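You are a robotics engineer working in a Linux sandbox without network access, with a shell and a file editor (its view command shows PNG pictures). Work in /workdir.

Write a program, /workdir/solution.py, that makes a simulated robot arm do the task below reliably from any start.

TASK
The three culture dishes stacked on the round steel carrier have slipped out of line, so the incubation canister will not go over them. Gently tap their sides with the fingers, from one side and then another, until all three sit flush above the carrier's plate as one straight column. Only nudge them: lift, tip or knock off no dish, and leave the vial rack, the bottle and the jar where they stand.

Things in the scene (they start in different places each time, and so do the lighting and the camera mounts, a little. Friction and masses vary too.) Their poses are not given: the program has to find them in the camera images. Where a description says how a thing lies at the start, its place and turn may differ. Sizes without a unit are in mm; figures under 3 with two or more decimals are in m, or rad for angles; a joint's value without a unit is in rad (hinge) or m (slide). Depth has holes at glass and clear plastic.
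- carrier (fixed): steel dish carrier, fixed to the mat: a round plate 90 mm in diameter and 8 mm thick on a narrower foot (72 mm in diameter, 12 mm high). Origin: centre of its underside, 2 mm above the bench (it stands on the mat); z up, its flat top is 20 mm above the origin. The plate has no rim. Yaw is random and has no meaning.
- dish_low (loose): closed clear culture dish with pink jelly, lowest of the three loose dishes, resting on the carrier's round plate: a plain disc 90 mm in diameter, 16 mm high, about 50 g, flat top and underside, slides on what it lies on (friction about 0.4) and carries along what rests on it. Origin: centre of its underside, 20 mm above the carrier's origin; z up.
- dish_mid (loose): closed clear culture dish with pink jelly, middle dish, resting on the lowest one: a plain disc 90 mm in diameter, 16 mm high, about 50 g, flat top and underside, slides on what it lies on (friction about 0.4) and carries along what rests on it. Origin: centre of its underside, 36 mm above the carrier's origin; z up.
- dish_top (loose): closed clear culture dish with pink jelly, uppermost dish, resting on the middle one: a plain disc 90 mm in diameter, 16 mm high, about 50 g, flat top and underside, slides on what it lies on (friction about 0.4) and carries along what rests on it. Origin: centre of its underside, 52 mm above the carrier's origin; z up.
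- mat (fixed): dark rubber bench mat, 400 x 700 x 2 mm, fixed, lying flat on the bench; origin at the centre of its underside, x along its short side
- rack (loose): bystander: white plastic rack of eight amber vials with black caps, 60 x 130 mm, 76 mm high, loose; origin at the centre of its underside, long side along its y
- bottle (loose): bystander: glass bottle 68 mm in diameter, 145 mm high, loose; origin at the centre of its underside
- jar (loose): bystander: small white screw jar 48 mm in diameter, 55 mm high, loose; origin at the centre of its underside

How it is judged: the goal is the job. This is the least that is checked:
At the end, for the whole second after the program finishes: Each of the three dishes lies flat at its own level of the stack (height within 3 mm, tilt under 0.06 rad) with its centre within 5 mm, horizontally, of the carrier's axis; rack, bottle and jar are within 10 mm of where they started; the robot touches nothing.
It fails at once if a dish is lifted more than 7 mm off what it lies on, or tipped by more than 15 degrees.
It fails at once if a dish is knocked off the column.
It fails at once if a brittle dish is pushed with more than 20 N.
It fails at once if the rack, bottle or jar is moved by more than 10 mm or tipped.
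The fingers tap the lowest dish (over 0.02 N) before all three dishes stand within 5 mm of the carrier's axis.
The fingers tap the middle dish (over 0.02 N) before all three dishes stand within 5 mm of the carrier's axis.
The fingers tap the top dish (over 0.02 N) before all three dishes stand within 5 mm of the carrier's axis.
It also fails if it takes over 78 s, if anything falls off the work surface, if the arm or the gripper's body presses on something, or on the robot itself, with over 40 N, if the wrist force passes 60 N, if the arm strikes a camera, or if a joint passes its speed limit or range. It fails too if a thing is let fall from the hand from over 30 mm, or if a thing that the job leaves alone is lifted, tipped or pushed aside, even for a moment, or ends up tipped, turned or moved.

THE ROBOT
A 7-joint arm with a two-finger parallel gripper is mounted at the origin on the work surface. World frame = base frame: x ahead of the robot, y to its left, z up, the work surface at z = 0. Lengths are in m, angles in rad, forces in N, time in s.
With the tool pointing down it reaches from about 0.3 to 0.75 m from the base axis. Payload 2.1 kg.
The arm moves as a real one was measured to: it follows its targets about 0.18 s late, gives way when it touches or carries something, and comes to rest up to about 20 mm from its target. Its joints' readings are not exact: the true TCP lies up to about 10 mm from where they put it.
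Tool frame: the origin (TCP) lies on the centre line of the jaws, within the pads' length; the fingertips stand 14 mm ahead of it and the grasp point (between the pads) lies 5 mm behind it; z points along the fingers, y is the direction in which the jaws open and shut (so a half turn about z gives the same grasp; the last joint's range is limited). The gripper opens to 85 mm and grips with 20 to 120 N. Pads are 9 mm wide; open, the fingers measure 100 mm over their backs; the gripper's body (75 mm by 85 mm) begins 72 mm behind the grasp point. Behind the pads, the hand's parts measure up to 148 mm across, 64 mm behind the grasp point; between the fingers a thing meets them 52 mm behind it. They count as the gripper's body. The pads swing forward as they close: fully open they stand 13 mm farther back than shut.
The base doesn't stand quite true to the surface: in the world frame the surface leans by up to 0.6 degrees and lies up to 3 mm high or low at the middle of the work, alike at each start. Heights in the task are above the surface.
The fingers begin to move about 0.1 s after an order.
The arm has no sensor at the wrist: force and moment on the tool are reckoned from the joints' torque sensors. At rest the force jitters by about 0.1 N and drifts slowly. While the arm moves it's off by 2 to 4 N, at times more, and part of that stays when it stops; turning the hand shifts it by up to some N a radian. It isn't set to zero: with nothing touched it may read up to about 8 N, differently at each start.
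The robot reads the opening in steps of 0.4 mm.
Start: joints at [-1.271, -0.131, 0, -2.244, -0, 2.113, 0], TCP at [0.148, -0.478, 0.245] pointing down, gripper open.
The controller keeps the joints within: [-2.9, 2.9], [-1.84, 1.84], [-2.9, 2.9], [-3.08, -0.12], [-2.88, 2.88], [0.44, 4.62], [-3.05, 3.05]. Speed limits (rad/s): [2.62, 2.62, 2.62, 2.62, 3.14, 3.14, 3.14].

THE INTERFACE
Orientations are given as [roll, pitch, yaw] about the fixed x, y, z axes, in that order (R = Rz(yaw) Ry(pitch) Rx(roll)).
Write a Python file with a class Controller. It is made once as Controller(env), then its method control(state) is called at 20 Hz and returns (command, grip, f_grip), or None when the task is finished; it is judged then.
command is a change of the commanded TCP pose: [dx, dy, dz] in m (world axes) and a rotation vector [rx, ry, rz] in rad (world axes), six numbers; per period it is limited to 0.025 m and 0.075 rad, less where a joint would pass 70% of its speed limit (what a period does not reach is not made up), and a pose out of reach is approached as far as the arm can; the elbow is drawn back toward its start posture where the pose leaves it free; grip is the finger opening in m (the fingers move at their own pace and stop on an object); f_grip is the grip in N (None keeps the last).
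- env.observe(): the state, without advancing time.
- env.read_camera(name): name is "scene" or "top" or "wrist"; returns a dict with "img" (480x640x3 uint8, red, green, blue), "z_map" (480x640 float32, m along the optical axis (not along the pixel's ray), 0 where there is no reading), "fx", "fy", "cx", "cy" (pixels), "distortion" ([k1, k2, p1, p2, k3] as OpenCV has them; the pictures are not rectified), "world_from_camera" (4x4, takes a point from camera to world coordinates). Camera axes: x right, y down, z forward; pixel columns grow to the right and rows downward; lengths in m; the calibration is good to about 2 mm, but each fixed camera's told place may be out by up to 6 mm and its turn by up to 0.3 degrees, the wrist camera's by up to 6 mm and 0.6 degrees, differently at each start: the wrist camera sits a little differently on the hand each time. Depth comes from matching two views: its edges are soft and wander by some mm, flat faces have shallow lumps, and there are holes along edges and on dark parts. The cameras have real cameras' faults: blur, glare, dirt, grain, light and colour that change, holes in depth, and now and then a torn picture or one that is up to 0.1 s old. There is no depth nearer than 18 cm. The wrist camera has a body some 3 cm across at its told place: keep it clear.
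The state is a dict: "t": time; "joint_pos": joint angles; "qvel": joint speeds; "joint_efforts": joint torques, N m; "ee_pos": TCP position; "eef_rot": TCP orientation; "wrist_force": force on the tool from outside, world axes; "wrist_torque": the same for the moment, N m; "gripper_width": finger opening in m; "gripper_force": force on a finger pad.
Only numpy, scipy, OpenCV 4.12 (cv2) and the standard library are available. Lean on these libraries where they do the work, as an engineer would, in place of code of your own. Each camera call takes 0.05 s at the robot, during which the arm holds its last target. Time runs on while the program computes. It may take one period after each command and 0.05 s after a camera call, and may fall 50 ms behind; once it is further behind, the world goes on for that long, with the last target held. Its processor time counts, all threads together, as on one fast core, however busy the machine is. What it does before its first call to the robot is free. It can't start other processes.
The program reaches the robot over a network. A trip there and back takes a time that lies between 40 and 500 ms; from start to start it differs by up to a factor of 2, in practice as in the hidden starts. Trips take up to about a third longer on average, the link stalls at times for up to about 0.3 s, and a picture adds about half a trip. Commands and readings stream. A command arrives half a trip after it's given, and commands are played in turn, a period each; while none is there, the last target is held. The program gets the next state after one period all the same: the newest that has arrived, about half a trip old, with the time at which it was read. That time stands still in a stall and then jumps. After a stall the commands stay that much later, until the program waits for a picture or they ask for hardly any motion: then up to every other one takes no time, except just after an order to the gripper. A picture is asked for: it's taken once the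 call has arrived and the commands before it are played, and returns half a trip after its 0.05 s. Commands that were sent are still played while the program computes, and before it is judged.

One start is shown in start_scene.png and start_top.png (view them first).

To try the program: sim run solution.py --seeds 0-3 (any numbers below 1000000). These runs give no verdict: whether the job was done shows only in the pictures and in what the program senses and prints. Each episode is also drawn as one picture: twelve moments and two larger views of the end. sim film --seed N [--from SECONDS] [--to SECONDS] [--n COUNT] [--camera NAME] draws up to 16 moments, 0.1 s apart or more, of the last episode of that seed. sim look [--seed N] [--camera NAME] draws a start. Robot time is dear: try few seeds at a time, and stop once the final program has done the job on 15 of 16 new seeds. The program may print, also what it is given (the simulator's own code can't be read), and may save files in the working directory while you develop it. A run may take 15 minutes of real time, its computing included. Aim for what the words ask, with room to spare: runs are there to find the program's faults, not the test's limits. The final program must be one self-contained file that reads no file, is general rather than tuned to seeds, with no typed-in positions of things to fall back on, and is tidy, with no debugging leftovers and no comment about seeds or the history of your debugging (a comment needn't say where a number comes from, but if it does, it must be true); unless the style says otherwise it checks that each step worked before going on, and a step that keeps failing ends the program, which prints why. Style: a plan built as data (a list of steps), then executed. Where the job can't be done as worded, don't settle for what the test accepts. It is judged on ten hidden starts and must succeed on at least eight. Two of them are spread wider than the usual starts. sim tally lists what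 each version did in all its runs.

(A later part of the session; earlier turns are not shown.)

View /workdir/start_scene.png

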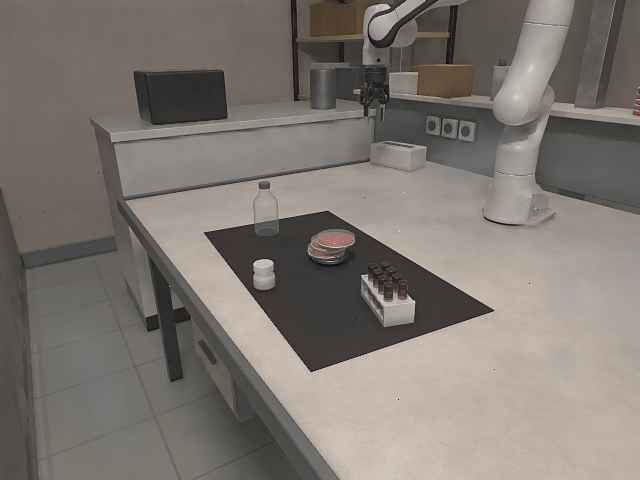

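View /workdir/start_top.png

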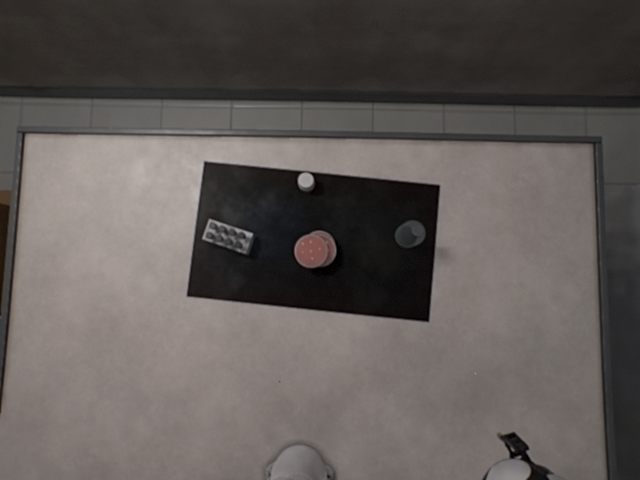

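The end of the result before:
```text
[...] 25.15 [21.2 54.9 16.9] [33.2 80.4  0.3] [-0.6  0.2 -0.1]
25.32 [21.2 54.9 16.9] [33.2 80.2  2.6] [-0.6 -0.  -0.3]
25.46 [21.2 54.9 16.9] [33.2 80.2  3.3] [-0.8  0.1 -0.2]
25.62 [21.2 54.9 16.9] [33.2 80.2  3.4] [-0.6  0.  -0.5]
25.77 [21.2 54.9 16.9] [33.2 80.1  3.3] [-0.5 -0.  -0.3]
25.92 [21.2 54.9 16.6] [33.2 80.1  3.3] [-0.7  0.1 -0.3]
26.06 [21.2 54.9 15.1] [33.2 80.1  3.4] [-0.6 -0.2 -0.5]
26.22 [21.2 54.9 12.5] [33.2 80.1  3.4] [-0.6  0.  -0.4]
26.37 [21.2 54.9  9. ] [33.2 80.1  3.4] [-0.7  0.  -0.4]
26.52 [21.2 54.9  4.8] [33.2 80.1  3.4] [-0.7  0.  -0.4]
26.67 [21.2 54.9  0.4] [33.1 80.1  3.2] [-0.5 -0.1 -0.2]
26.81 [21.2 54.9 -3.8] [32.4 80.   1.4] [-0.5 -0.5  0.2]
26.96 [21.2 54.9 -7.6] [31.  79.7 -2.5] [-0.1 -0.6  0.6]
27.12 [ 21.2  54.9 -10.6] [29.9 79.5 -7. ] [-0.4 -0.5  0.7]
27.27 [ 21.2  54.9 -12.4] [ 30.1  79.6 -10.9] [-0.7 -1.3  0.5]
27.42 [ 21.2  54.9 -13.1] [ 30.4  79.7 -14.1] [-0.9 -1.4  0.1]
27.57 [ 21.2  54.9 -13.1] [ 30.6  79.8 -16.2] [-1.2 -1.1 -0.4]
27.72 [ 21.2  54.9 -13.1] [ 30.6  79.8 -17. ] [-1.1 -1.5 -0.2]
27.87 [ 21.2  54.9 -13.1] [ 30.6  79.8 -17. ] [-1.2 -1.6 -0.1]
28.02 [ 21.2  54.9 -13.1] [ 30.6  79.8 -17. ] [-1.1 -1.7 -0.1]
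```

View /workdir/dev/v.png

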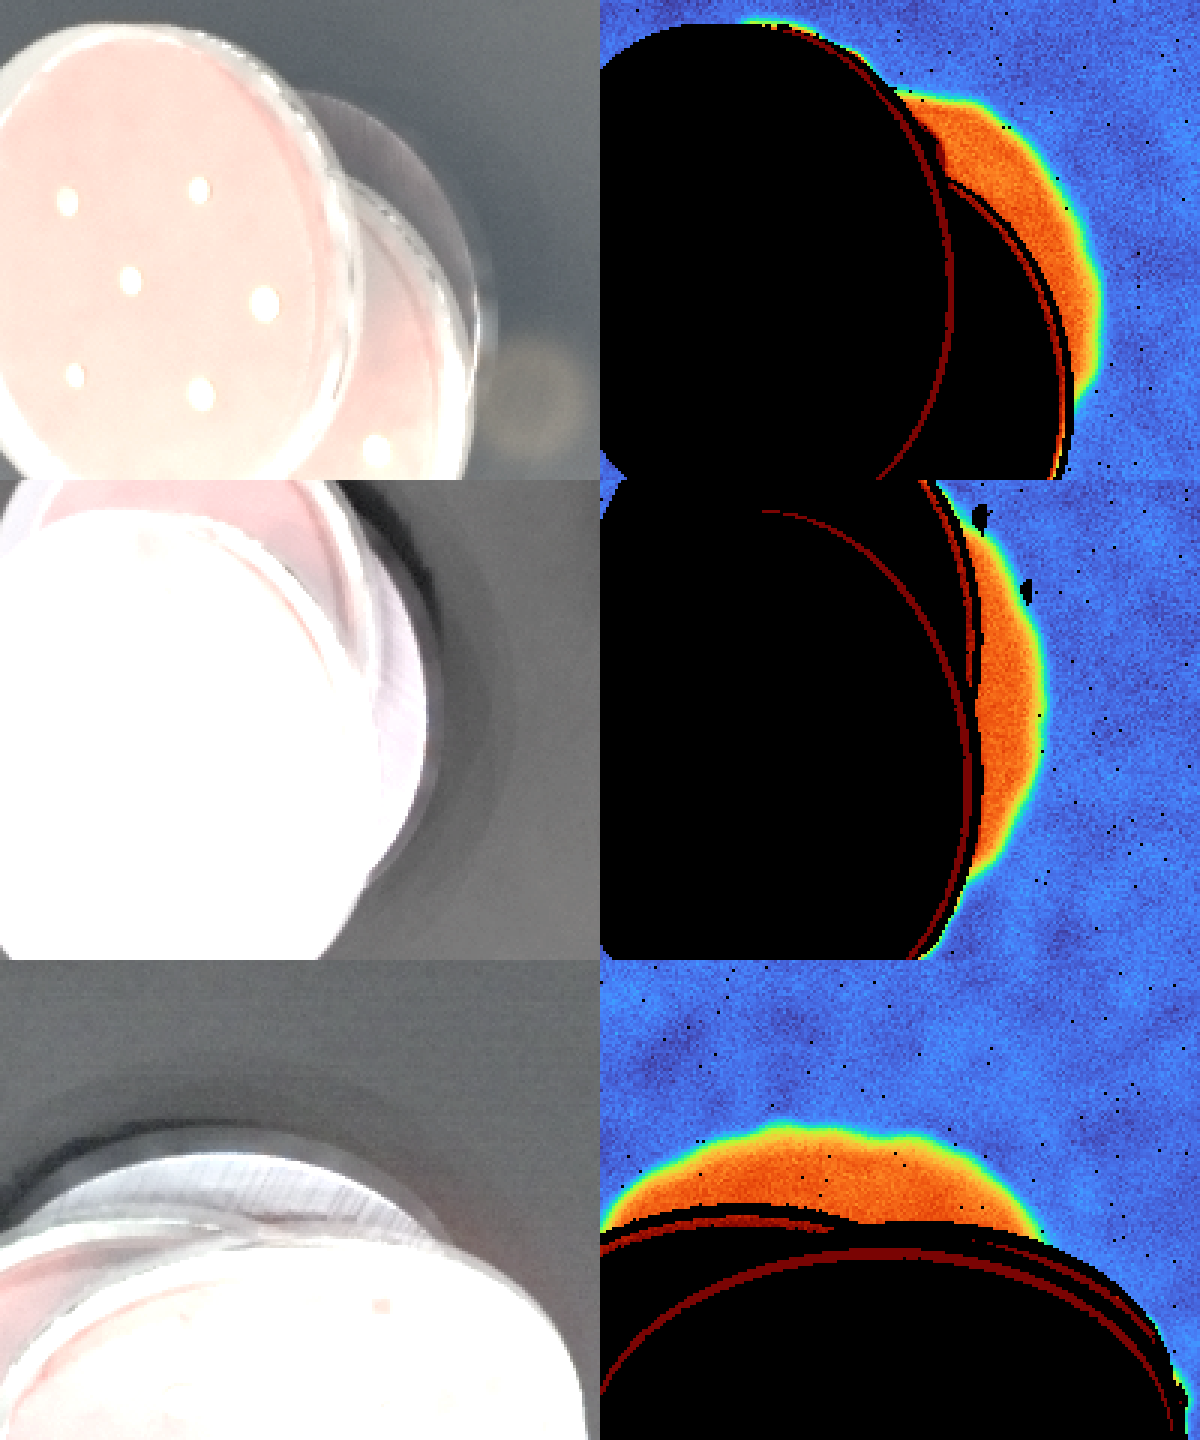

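```bash
cd /workdir; cat > dev/fr.py <<'E'
import pickle,sys,numpy as np
from scipy.spatial.transform import Rotation as Rot
np.set_printoptions(precision=2,suppress=True,linewidth=170)
DH=[(0,.333,0),(0,0,-1),(0,.316,1),(.0825,0,1),(-.0825,.384,-1),(0,0,1),(.088,0,1)]
def fk(q):
    T=np.eye(4);F=[]
    for (a,d,al),t in zip(DH,q):
        ca,sa=np.cos(al*np.pi/2),np.sin(al*np.pi/2);c,s=np.cos(t),np.sin(t)
        T=T@np.array([[c,-s,0,a],[s*ca,c*ca,-sa,-d*sa],[s*sa,c*sa,ca,d*ca],[0,0,0,1]]);F.append(T)
    return F
def jac(q,p):
    F=fk(q);return np.array([np.r_[np.cross(T[:3,2],p-T[:3,3]),T[:3,2]] for T in F]).T
if __name__=='__main__':
  for f in ('p1_4291','p2_4743','p2_5488'):
    pics,log=pickle.load(open('dev/data/%s.pkl'%f,'rb'))
    for i in (0,100,200):
        st=log[i][0];T=fk(st['joint_pos'])[-1];print(T[:3,:3].T@(st['ee_pos']-T[:3,3])*1e3,(Rot.from_matrix(T[:3,:3]).inv()*Rot.from_euler('xyz',st['eef_rot'])).as_rotvec())
    print('joint space command minus joints (mrad, min norm) at rest')
    last=None
    for i in range(12,len(log)-1):
        st,p,q=log[i]
        if np.allclose(log[i-11][1],p,atol=1e-7) and not np.allclose(log[i+1][1],p,atol=1e-7):
            e=np.r_[p-st['ee_pos'],(Rot.from_quat(q)*Rot.from_euler('xyz',st['eef_rot']).inv()).as_rotvec()]
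            J=jac(st['joint_pos'],st['ee_pos'])
            print(round(st['t'],1),np.linalg.pinv(J)@e*1e3,'moved',(st['joint_pos']-log[i-22][0]['joint_pos'])*1e3, st['joint_efforts'])
E
python3 dev/fr.py
```

```bash
cd /workdir; cat > dev/vis.py <<'E'
import pickle,sys,cv2,numpy as np
from scipy.spatial.transform import Rotation as Rot
from scipy.optimize import least_squares
from scipy import ndimage as ndi
np.set_printoptions(precision=2,suppress=True,linewidth=170)
class View:
    def __init__(s,c,C):
        s.c=c;z=c['z_map'];v,u=np.mgrid[:480,:640];T=c['world_from_camera']
        D=np.dstack([(u-c['cx'])/c['fx'],(v-c['cy'])/c['fy'],np.ones(u.shape)])@T[:3,:3].T
        P=T[:3,3]+D*z[...,None];r=np.hypot(P[...,0]-C[0],P[...,1]-C[1])
        Q=P[(z>.2)&(r<.13)&(P[...,2]<.03)][::7];m=np.abs(Q[:,2]-np.median(Q[:,2]))<.005
        A=np.c_[Q[:,:2]-C[:2],np.ones(len(Q))]
        for _ in range(4): k=np.linalg.lstsq(A[m],Q[m,2],rcond=None)[0];m=np.abs(A@k-Q[:,2])<.002
        s.k=k;L=Rot.align_vectors([[0,0,1]],[[-k[0],-k[1],1]])[0].as_matrix()
        piv=np.r_[C[:2],k[2]+.044]
        s.o=L@(T[:3,3]-piv)+[C[0],C[1],.044];s.D=D@L.T;s.R=L@T[:3,:3]
        s.P=s.o+s.D*z[...,None];s.valid=z>0
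        hole=ndi.binary_opening(z==0,iterations=1)
        hole=ndi.binary_closing(hole,iterations=4)|hole
        hole=ndi.binary_opening(ndi.binary_fill_holes(hole),iterations=3)
        lab,_=ndi.label(hole);uv=s.proj(np.r_[C[:2],.05]).astype(int);s.blob=lab==lab[uv[1],uv[0]]
        e=max(cv2.findContours(s.blob.astype(np.uint8),cv2.RETR_EXTERNAL,cv2.CHAIN_APPROX_NONE)[0],key=len)[:,0]
        s.e=e[::3];d=s.D[s.e[:,1],s.e[:,0]];s.sl=d[:,:2]/d[:,2:]
        s.rim=s.valid&ndi.binary_erosion(s.blob,iterations=2)
    def proj(s,p):
        x=(p-s.o)@s.R;c=s.c;return x[...,:2]/x[...,2:]*[c['fx'],c['fy']]+[c['cx'],c['cy']]
def miss(o,sl,c,z0,z1):
    a=o[:2]+sl*(z0-o[2])-c;d=sl*(z1-z0);t=np.clip(-(a*d).sum(-1)/(d*d).sum(-1),0,1)
    return np.linalg.norm(a+d*t[...,None],axis=-1)
Z=[.02,.036,.052]
if __name__=='__main__':
  out=[]
  for f,C,idx in (('p1_4291',(.429,.114),(0,4,5,6)),('p2_4743',(.474,.001),(0,1,2,3)),('p2_5488',(.549,-.006),(0,1,2,3))):
    pics,log=pickle.load(open('dev/data/%s.pkl'%f,'rb'));C=np.array(C)
    W=[p for p in pics if p[0]=='wrist'];V=[View(W[i][1],C) for i in idx];n=len(V)
    def res(x):
        r=[]
        for i,v in enumerate(V):
            o=v.o+np.r_[x[7+3*i:10+3*i]]
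            r.append(np.min([miss(o,v.sl,x[2*k:2*k+2],Z[k],Z[k]+.016) for k in range(3)],0)-x[6])
        return np.concatenate(r+[x[7:]*.2])*1e3
    best=None;rng=np.random.default_rng(0)
    for _ in range(12):
        s=least_squares(res,np.r_[np.tile(C,3)+rng.normal(0,.012,6),.045,np.zeros(3*n)],loss='cauchy',f_scale=.7,x_scale=1e-3,max_nfev=30)
        if best is None or s.cost<best.cost:best=s
    x=best.x;print(f,x[:7]*1e3,'med',np.median(np.abs(best.fun)));print(x[7:].reshape(-1,3)*1e3);print([v.k*1e3 for v in V])
    ims=[]
    for i,v in enumerate(V):
        sh=x[7+3*i:10+3*i];P=v.P[v.rim]+sh;o=v.o+sh;d=v.D[v.rim]
        for k in range(3):
            m=(P[:,2]>Z[k]-.004)&(P[:,2]<Z[k]+.012)
            if m.sum()>30:
                hs=np.arange(-.003,.012,.0002);rr=np.array([np.linalg.norm(o[:2]+d[m,:2]/d[m,2:]*(Z[k]+h-o[2])-x[2*k:2*k+2],axis=1) for h in hs])
                print('  view',i,'dish',k,m.sum(),'h',np.percentile(P[m,2]-Z[k],[10,50,90])*1e3,'r3d',np.percentile(np.linalg.norm(P[m,:2]-x[2*k:2*k+2],axis=1),[10,50,90])*1e3,'h at r45',np.percentile(hs[np.abs(rr-.045).argmin(0)],[10,50,90])*1e3)
        im=cv2.resize(v.c['img'][...,::-1],None,fx=2,fy=2);a=np.linspace(0,6.283,90)
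        for k in range(3):
            for z in (Z[k],Z[k]+.016):
                for p in v.proj(np.c_[x[2*k]+.045*np.cos(a),x[2*k+1]+.045*np.sin(a),a*0+z]-sh): cv2.circle(im,tuple((p*2+.5).round().astype(int)),1,[(255,0,0),(0,255,0),(0,0,255)][k],-1)
        ims.append(im[:640,360:900])
    out.append(np.hstack(ims[:3]))
  cv2.imwrite('dev/v.png',np.vstack(out))
E
python3 dev/vis.py
```

View /workdir/dev/v.png

```text
[ -0.    -0.   284.43] [0. 0. 0.]
[ -0.    -0.   284.43] [ 0. -0.  0.]
[  0.    -0.   284.43] [ 0. -0.  0.]
joint space command minus joints (mrad, min norm) at rest
4.7 [ -5.1   17.79   6.12  23.74 -19.89  -3.73  27.62] moved [187.33 160.98 -82.33 124.59 -93.3   14.04  57.75] [ -1.12 -22.57  -4.39  24.77  -0.28   2.97   0.72]
6.2 [  1.14 -15.57  -0.65   3.36 -23.    -5.6   31.31] moved [ 87.51 205.8  -82.16 -61.39 -68.17 249.09  49.93] [ -0.96 -29.63  -1.88  21.05  -0.24   2.76   0.68]
8.0 [  4.33   7.59  -4.29  21.24 -22.09 -14.2   27.64] moved [ 43.4   97.48 -62.26 109.59 -28.27   0.25   4.34] [ -0.88 -31.7   -1.31  20.93  -0.07   2.25   0.59]
9.9 [  3.72 -15.93   0.68 -12.1   15.61   9.87  11.97] moved [  87.92 -336.88   -9.46 -370.39   40.83   21.38   33.88] [ -0.79 -20.46  -2.7   18.31   1.19   2.57   0.74]
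11.8 [-71.75 -36.74  91.94 -18.57  30.09  42.14   9.87] moved [-599.13 -134.27  619.89 -293.89 -332.58  751.87  398.06] [-1.87 -8.89 -4.71 14.71  0.72  3.24  0.61]
13.2 [-181.23 -145.    289.84  -40.52  215.81  224.09    2.26] moved [-585.85 -345.85  591.15  -18.1  -236.28  412.86  449.79] [ -2.28   6.36 -11.7    9.52   1.66   2.3    0.56]
16.4 [-151.87  -59.16  101.8    55.3    29.22   94.08 -118.42] moved [-102.18 -298.76  108.62  304.7  -137.33  269.18  -72.66] [ -2.85  24.95 -16.1   14.3    0.27   3.01  -0.11]
18.3 [-82.29  45.56  44.31   4.27  25.57   7.58 -93.99] moved [ 540.9  -320.29 -275.53  182.87 -188.67  -73.15  553.58] [ -3.78  26.19 -25.49  10.1   -0.95   2.06   0.3 ]
21.0 [-120.94    2.34   80.56   67.16  -10.3    63.11  -52.29] moved [  47.55  128.44  -23.11 -113.77  -30.16  -90.79 -566.07] [ -1.42  21.55 -22.2   12.24   0.75   1.82  -0.2 ]
25.7 [ 36.98  38.93 -11.14 -87.23  51.65 -75.41 -65.48] moved [-38.16   0.02  18.22  34.33  -0.02  12.46 268.29] [ -2.94  32.8  -25.64   7.05  -1.13   3.08   0.79]
29.0 [ 405.1  -117.71 -110.87  342.45 -103.46   29.16  839.72] moved [ -66.35  -32.85  -28.04 -341.98  138.48    0.01   -0.  ] [ -0.01  19.07 -21.63   4.     0.2    3.38   0.17]
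[  0.    -0.   284.43] [ 0. -0. -0.]
[  0.    -0.   284.43] [ 0. -0.  0.]
[  0.    -0.   284.43] [0. 0. 0.]
joint space command minus joints (mrad, min norm) at rest
3.5 [ -5.35 -10.27   2.38  10.48  11.83 -29.52  -8.6 ] moved [ -62.83  635.94 -310.3   385.55  418.99 -126.65 -602.76] [  0.16 -38.26   1.81  22.59   1.7    0.22  -0.29]
5.3 [  3.41 -10.3   -1.05  -0.36 -19.46  -8.93  18.44] moved [ 327.72 -108.81   87.73  -30.8  -595.69  158.58  751.42] [ -0.39 -35.05  -0.76  23.21  -0.29   2.21   0.29]
7.0 [  7.45   7.59  -0.97  24.62  -7.77 -30.88   2.79] moved [ 420.93  169.7   -23.66   63.21 -589.88 -192.15  739.47] [ -0.08 -38.02   0.07  22.07  -0.52   0.45   0.14]
8.9 [ -6.27  15.47   7.94  45.36  11.46 -40.19 -17.35] moved [-322.14  508.45  -35.82  830.89  510.27 -546.14 -634.63] [ -1.19 -53.84   0.69  24.4    1.34   0.07  -0.41]
10.6 [  -8.78 -196.05   -4.56 -251.78   10.98  203.63  -32.4 ] moved [  -11.59  -721.7     -8.79 -1131.74     0.01   843.65   -12.46] [ -1.2  -33.94  -0.98  22.44   1.01   2.53  -0.47]
13.1 [ -45.97 -136.26  -19.01 -185.44  126.4   131.45 -169.48] moved [  -8.27   -0.01    0.     -4.7   -68.4    53.52 -548.95] [ -1.01 -32.76  -0.54  21.58  -0.3    3.12  -0.46]
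14.4 [ -51.88 -118.73    5.58 -174.66  116.97  140.26 -110.36] moved [105.5  116.21  44.91  97.86   0.01  11.03 117.81] [ -0.54 -35.61  -0.34  22.89  -0.01   2.67   0.35]
16.8 [ -44.64 -154.49    1.52 -214.74  121.15  157.06 -104.65] moved [ 20.98 -39.46 -16.32 -59.76  -0.02   9.88  -0.01] [  0.57 -35.56  -0.25  20.55   0.45   2.94   0.51]
19.1 [ -49.74 -112.65    7.73 -166.33  124.46  126.55 -115.98] moved [  6.63  33.45 -11.56  52.33  -0.01  -0.     0.01] [  0.68 -34.71  -0.21  22.54   0.72   2.14   0.17]
21.3 [ -46.1  -114.88   11.7  -168.78  125.68  121.98  -95.04] moved [33.99 10.9  -0.   13.67  0.01 -1.03 32.07] [  0.52 -35.33   0.12  22.89   1.12   1.85   0.52]
23.6 [ -57.61 -128.15    9.52 -188.42  125.67  132.28 -145.01] moved [ -9.18  -0.   -20.77  -0.     0.     0.    -6.63] [ -1.41 -35.41  -0.96  21.     0.7    1.7   -0.51]
25.8 [ -49.39 -145.79    2.14 -184.82  129.77  112.28 -142.48] moved [ -0.01 -27.09   0.01   8.24  -0.   -34.06  -4.  ] [ -1.49 -37.08  -0.48  23.5    0.97   1.79  -0.49]
[ -0.    -0.   284.43] [ 0. -0. -0.]
[  0.    -0.   284.43] [ 0. -0.  0.]
[ -0.    -0.   284.43] [ 0. -0.  0.]
joint space command minus joints (mrad, min norm) at rest
3.9 [ -6.65  -6.02   6.57  16.61  10.29 -31.22  -8.08] moved [-108.8   608.99 -215.19  443.95  436.44 -151.12 -559.21] [  0.04 -45.32   3.96  24.42   1.73   0.62  -0.32]
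5.7 [  1.2   -4.91  -9.76  17.52 -18.9  -28.07  16.35] moved [ 433.94  -96.01  -50.94  -14.29 -575.91  118.17  664.78] [ -0.86 -44.1    0.37  26.    -0.27   2.04   0.18]
7.6 [  7.62   8.17  -3.69  27.98  -6.38 -32.1    0.3 ] moved [ 486.19  139.47 -130.49   47.84 -567.42 -157.87  656.24] [ -0.18 -46.83  -1.31  24.47  -0.62   0.56  -0.08]
9.6 [ -86.39 1027.03   14.02 1888.77   71.91 -918.63 -111.34] moved [-294.63  653.35   23.47 1141.89  414.08 -698.05 -474.4 ] [ -2.4  -55.54  -1.29  21.69   0.91   0.02  -0.42]
11.5 [ -41.06 -425.26   -3.4  -679.63   27.59  471.15  -56.05] moved [   17.33  -707.23    -8.57 -1215.83   -10.13   813.73    12.15] [ -0.13 -59.01  -1.37  32.    -0.35   3.27   0.61]
14.0 [-154.58 -232.2    44.24 -338.03  216.24  185.06 -269.61] moved [ -39.82  -70.36   26.06 -133.82  -95.45  182.03 -573.82] [ -1.68 -46.15  -1.1   24.08  -0.31   3.34  -0.39]
15.4 [-154.39 -219.86   65.41 -336.09  199.33  184.64 -192.47] moved [127.06 113.11   1.2  122.27   0.01  -9.77  81.15] [ -2.04 -47.2   -1.66  25.7    0.85   2.02   0.37]
18.0 [-141.31 -252.89   56.05 -382.24  199.33  223.6  -187.42] moved [ 25.63 -44.39 -21.52 -67.66   4.53   1.15  -0.02] [ -0.97 -48.02  -2.31  23.82   1.2    3.25   0.54]
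20.2 [-146.37 -218.29   67.63 -334.27  196.07  184.63 -210.6 ] moved [ 3.15 39.48 -9.65 63.16 11.02  0.    0.01] [ -1.32 -47.51  -3.01  26.49   1.2    2.38  -0.15]
22.5 [-133.29 -225.2    63.13 -348.32  186.76  191.54 -167.22] moved [ 27.49  12.53  -0.14  21.6    7.91 -14.46   4.26] [ -0.38 -47.54  -2.22  26.05   1.17   2.15   0.51]
24.7 [-146.09 -241.35   67.38 -373.76  186.55  209.48 -215.29] moved [-12.11   0.   -10.15   0.01  -0.01  -0.    -0.4 ] [ -2.59 -46.8   -3.27  23.77   1.03   2.31  -0.43]
27.0 [-137.57 -252.62   59.28 -361.37  196.54  179.83 -216.34] moved [  0.01 -28.92  -0.02   6.88  -0.   -33.82  -7.43] [ -1.13 -49.25  -1.72  26.79   0.97   2.29  -0.55]
```

```text
p1_4291 [338.63  97.54 344.37  75.32 532.06 -15.7    0.  ] med 0.0002805659730032102
[[ -39.52  -13.88 -291.67]
 [  75.55    0.16 -186.08]
 [  76.38   -2.92 -171.78]
 [ -84.4   114.64 -175.75]]
[array([ 14.08, -12.49,  12.69]), array([ 7.87,  5.76, 13.43]), array([-5.31, 10.12, 10.2 ]), array([-22.96,   4.16,  10.54])]
p2_4743 [456.23 -22.25 485.05 -17.93 477.55  -1.55  44.69] med 0.17628935337322266
[[ 5.83  2.86  1.29]
 [-0.04 -0.8   1.48]
 [-2.34 -7.73  1.49]
 [ 0.11  0.37  1.93]]
[array([ -8.2 , -24.59,   8.9 ]), array([ 13.04, -19.25,  14.12]), array([24.36, -5.9 , 14.13]), array([ 13.59, -28.02,  11.95])]
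  view 0 dish 0 287 h [-0.67  4.65  6.97] r3d [42.96 44.63 45.89] h at r45 [4.   5.4  6.48]
  view 0 dish 1 303 h [2.46 6.   6.92] r3d [43.57 45.34 46.01] h at r45 [4. 5. 6.]
  view 0 dish 2 448 h [5.32 6.18 7.03] r3d [45.1  45.57 46.24] h at r45 [4. 5. 6.]
  view 2 dish 0 181 h [3.45 6.15 6.99] r3d [44.59 45.8  46.54] h at r45 [3.6 4.6 5.6]
  view 2 dish 2 395 h [2.42 5.98 7.02] r3d [44.07 45.5  46.18] h at r45 [3.6 4.6 5.8]
  view 3 dish 2 238 h [5.69 6.73 7.57] r3d [45.23 45.88 46.41] h at r45 [2.8 4.  5.2]
p2_5488 [575.41  -7.08 556.92 -24.41 550.81 -11.21  44.9 ] med 0.15292288261292003
[[ 3.29  1.27  1.46]
 [-1.23 -0.07  1.56]
 [-3.85 -3.65  1.39]
 [ 1.22  0.73  1.68]]
[array([-11.89, -15.8 ,   6.8 ]), array([ 10.02, -11.09,   9.57]), array([24.73,  1.43,  9.79]), array([ 13.11, -22.49,   7.14])]
  view 0 dish 1 330 h [-0.24  4.53  6.72] r3d [43.56 45.13 45.97] h at r45 [3.2 4.4 5.4]
  view 0 dish 2 404 h [5.58 6.5  7.2 ] r3d [45.34 46.04 46.62] h at r45 [3.6 4.6 5.6]
  view 2 dish 0 228 h [1.72 5.56 6.9 ] r3d [43.87 45.93 46.44] h at r45 [3. 4. 5.]
  view 2 dish 2 372 h [3.87 6.19 7.05] r3d [44.88 45.73 46.38] h at r45 [3.8 4.8 5.8]
  view 3 dish 1 144 h [6.08 6.89 8.1 ] r3d [45.45 45.86 46.32] h at r45 [2.2  3.4  4.94]
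  view 3 dish 2 257 h [5.69 6.78 7.73] r3d [45.27 45.67 46.16] h at r45 [1.8 3.6 5. ]
```

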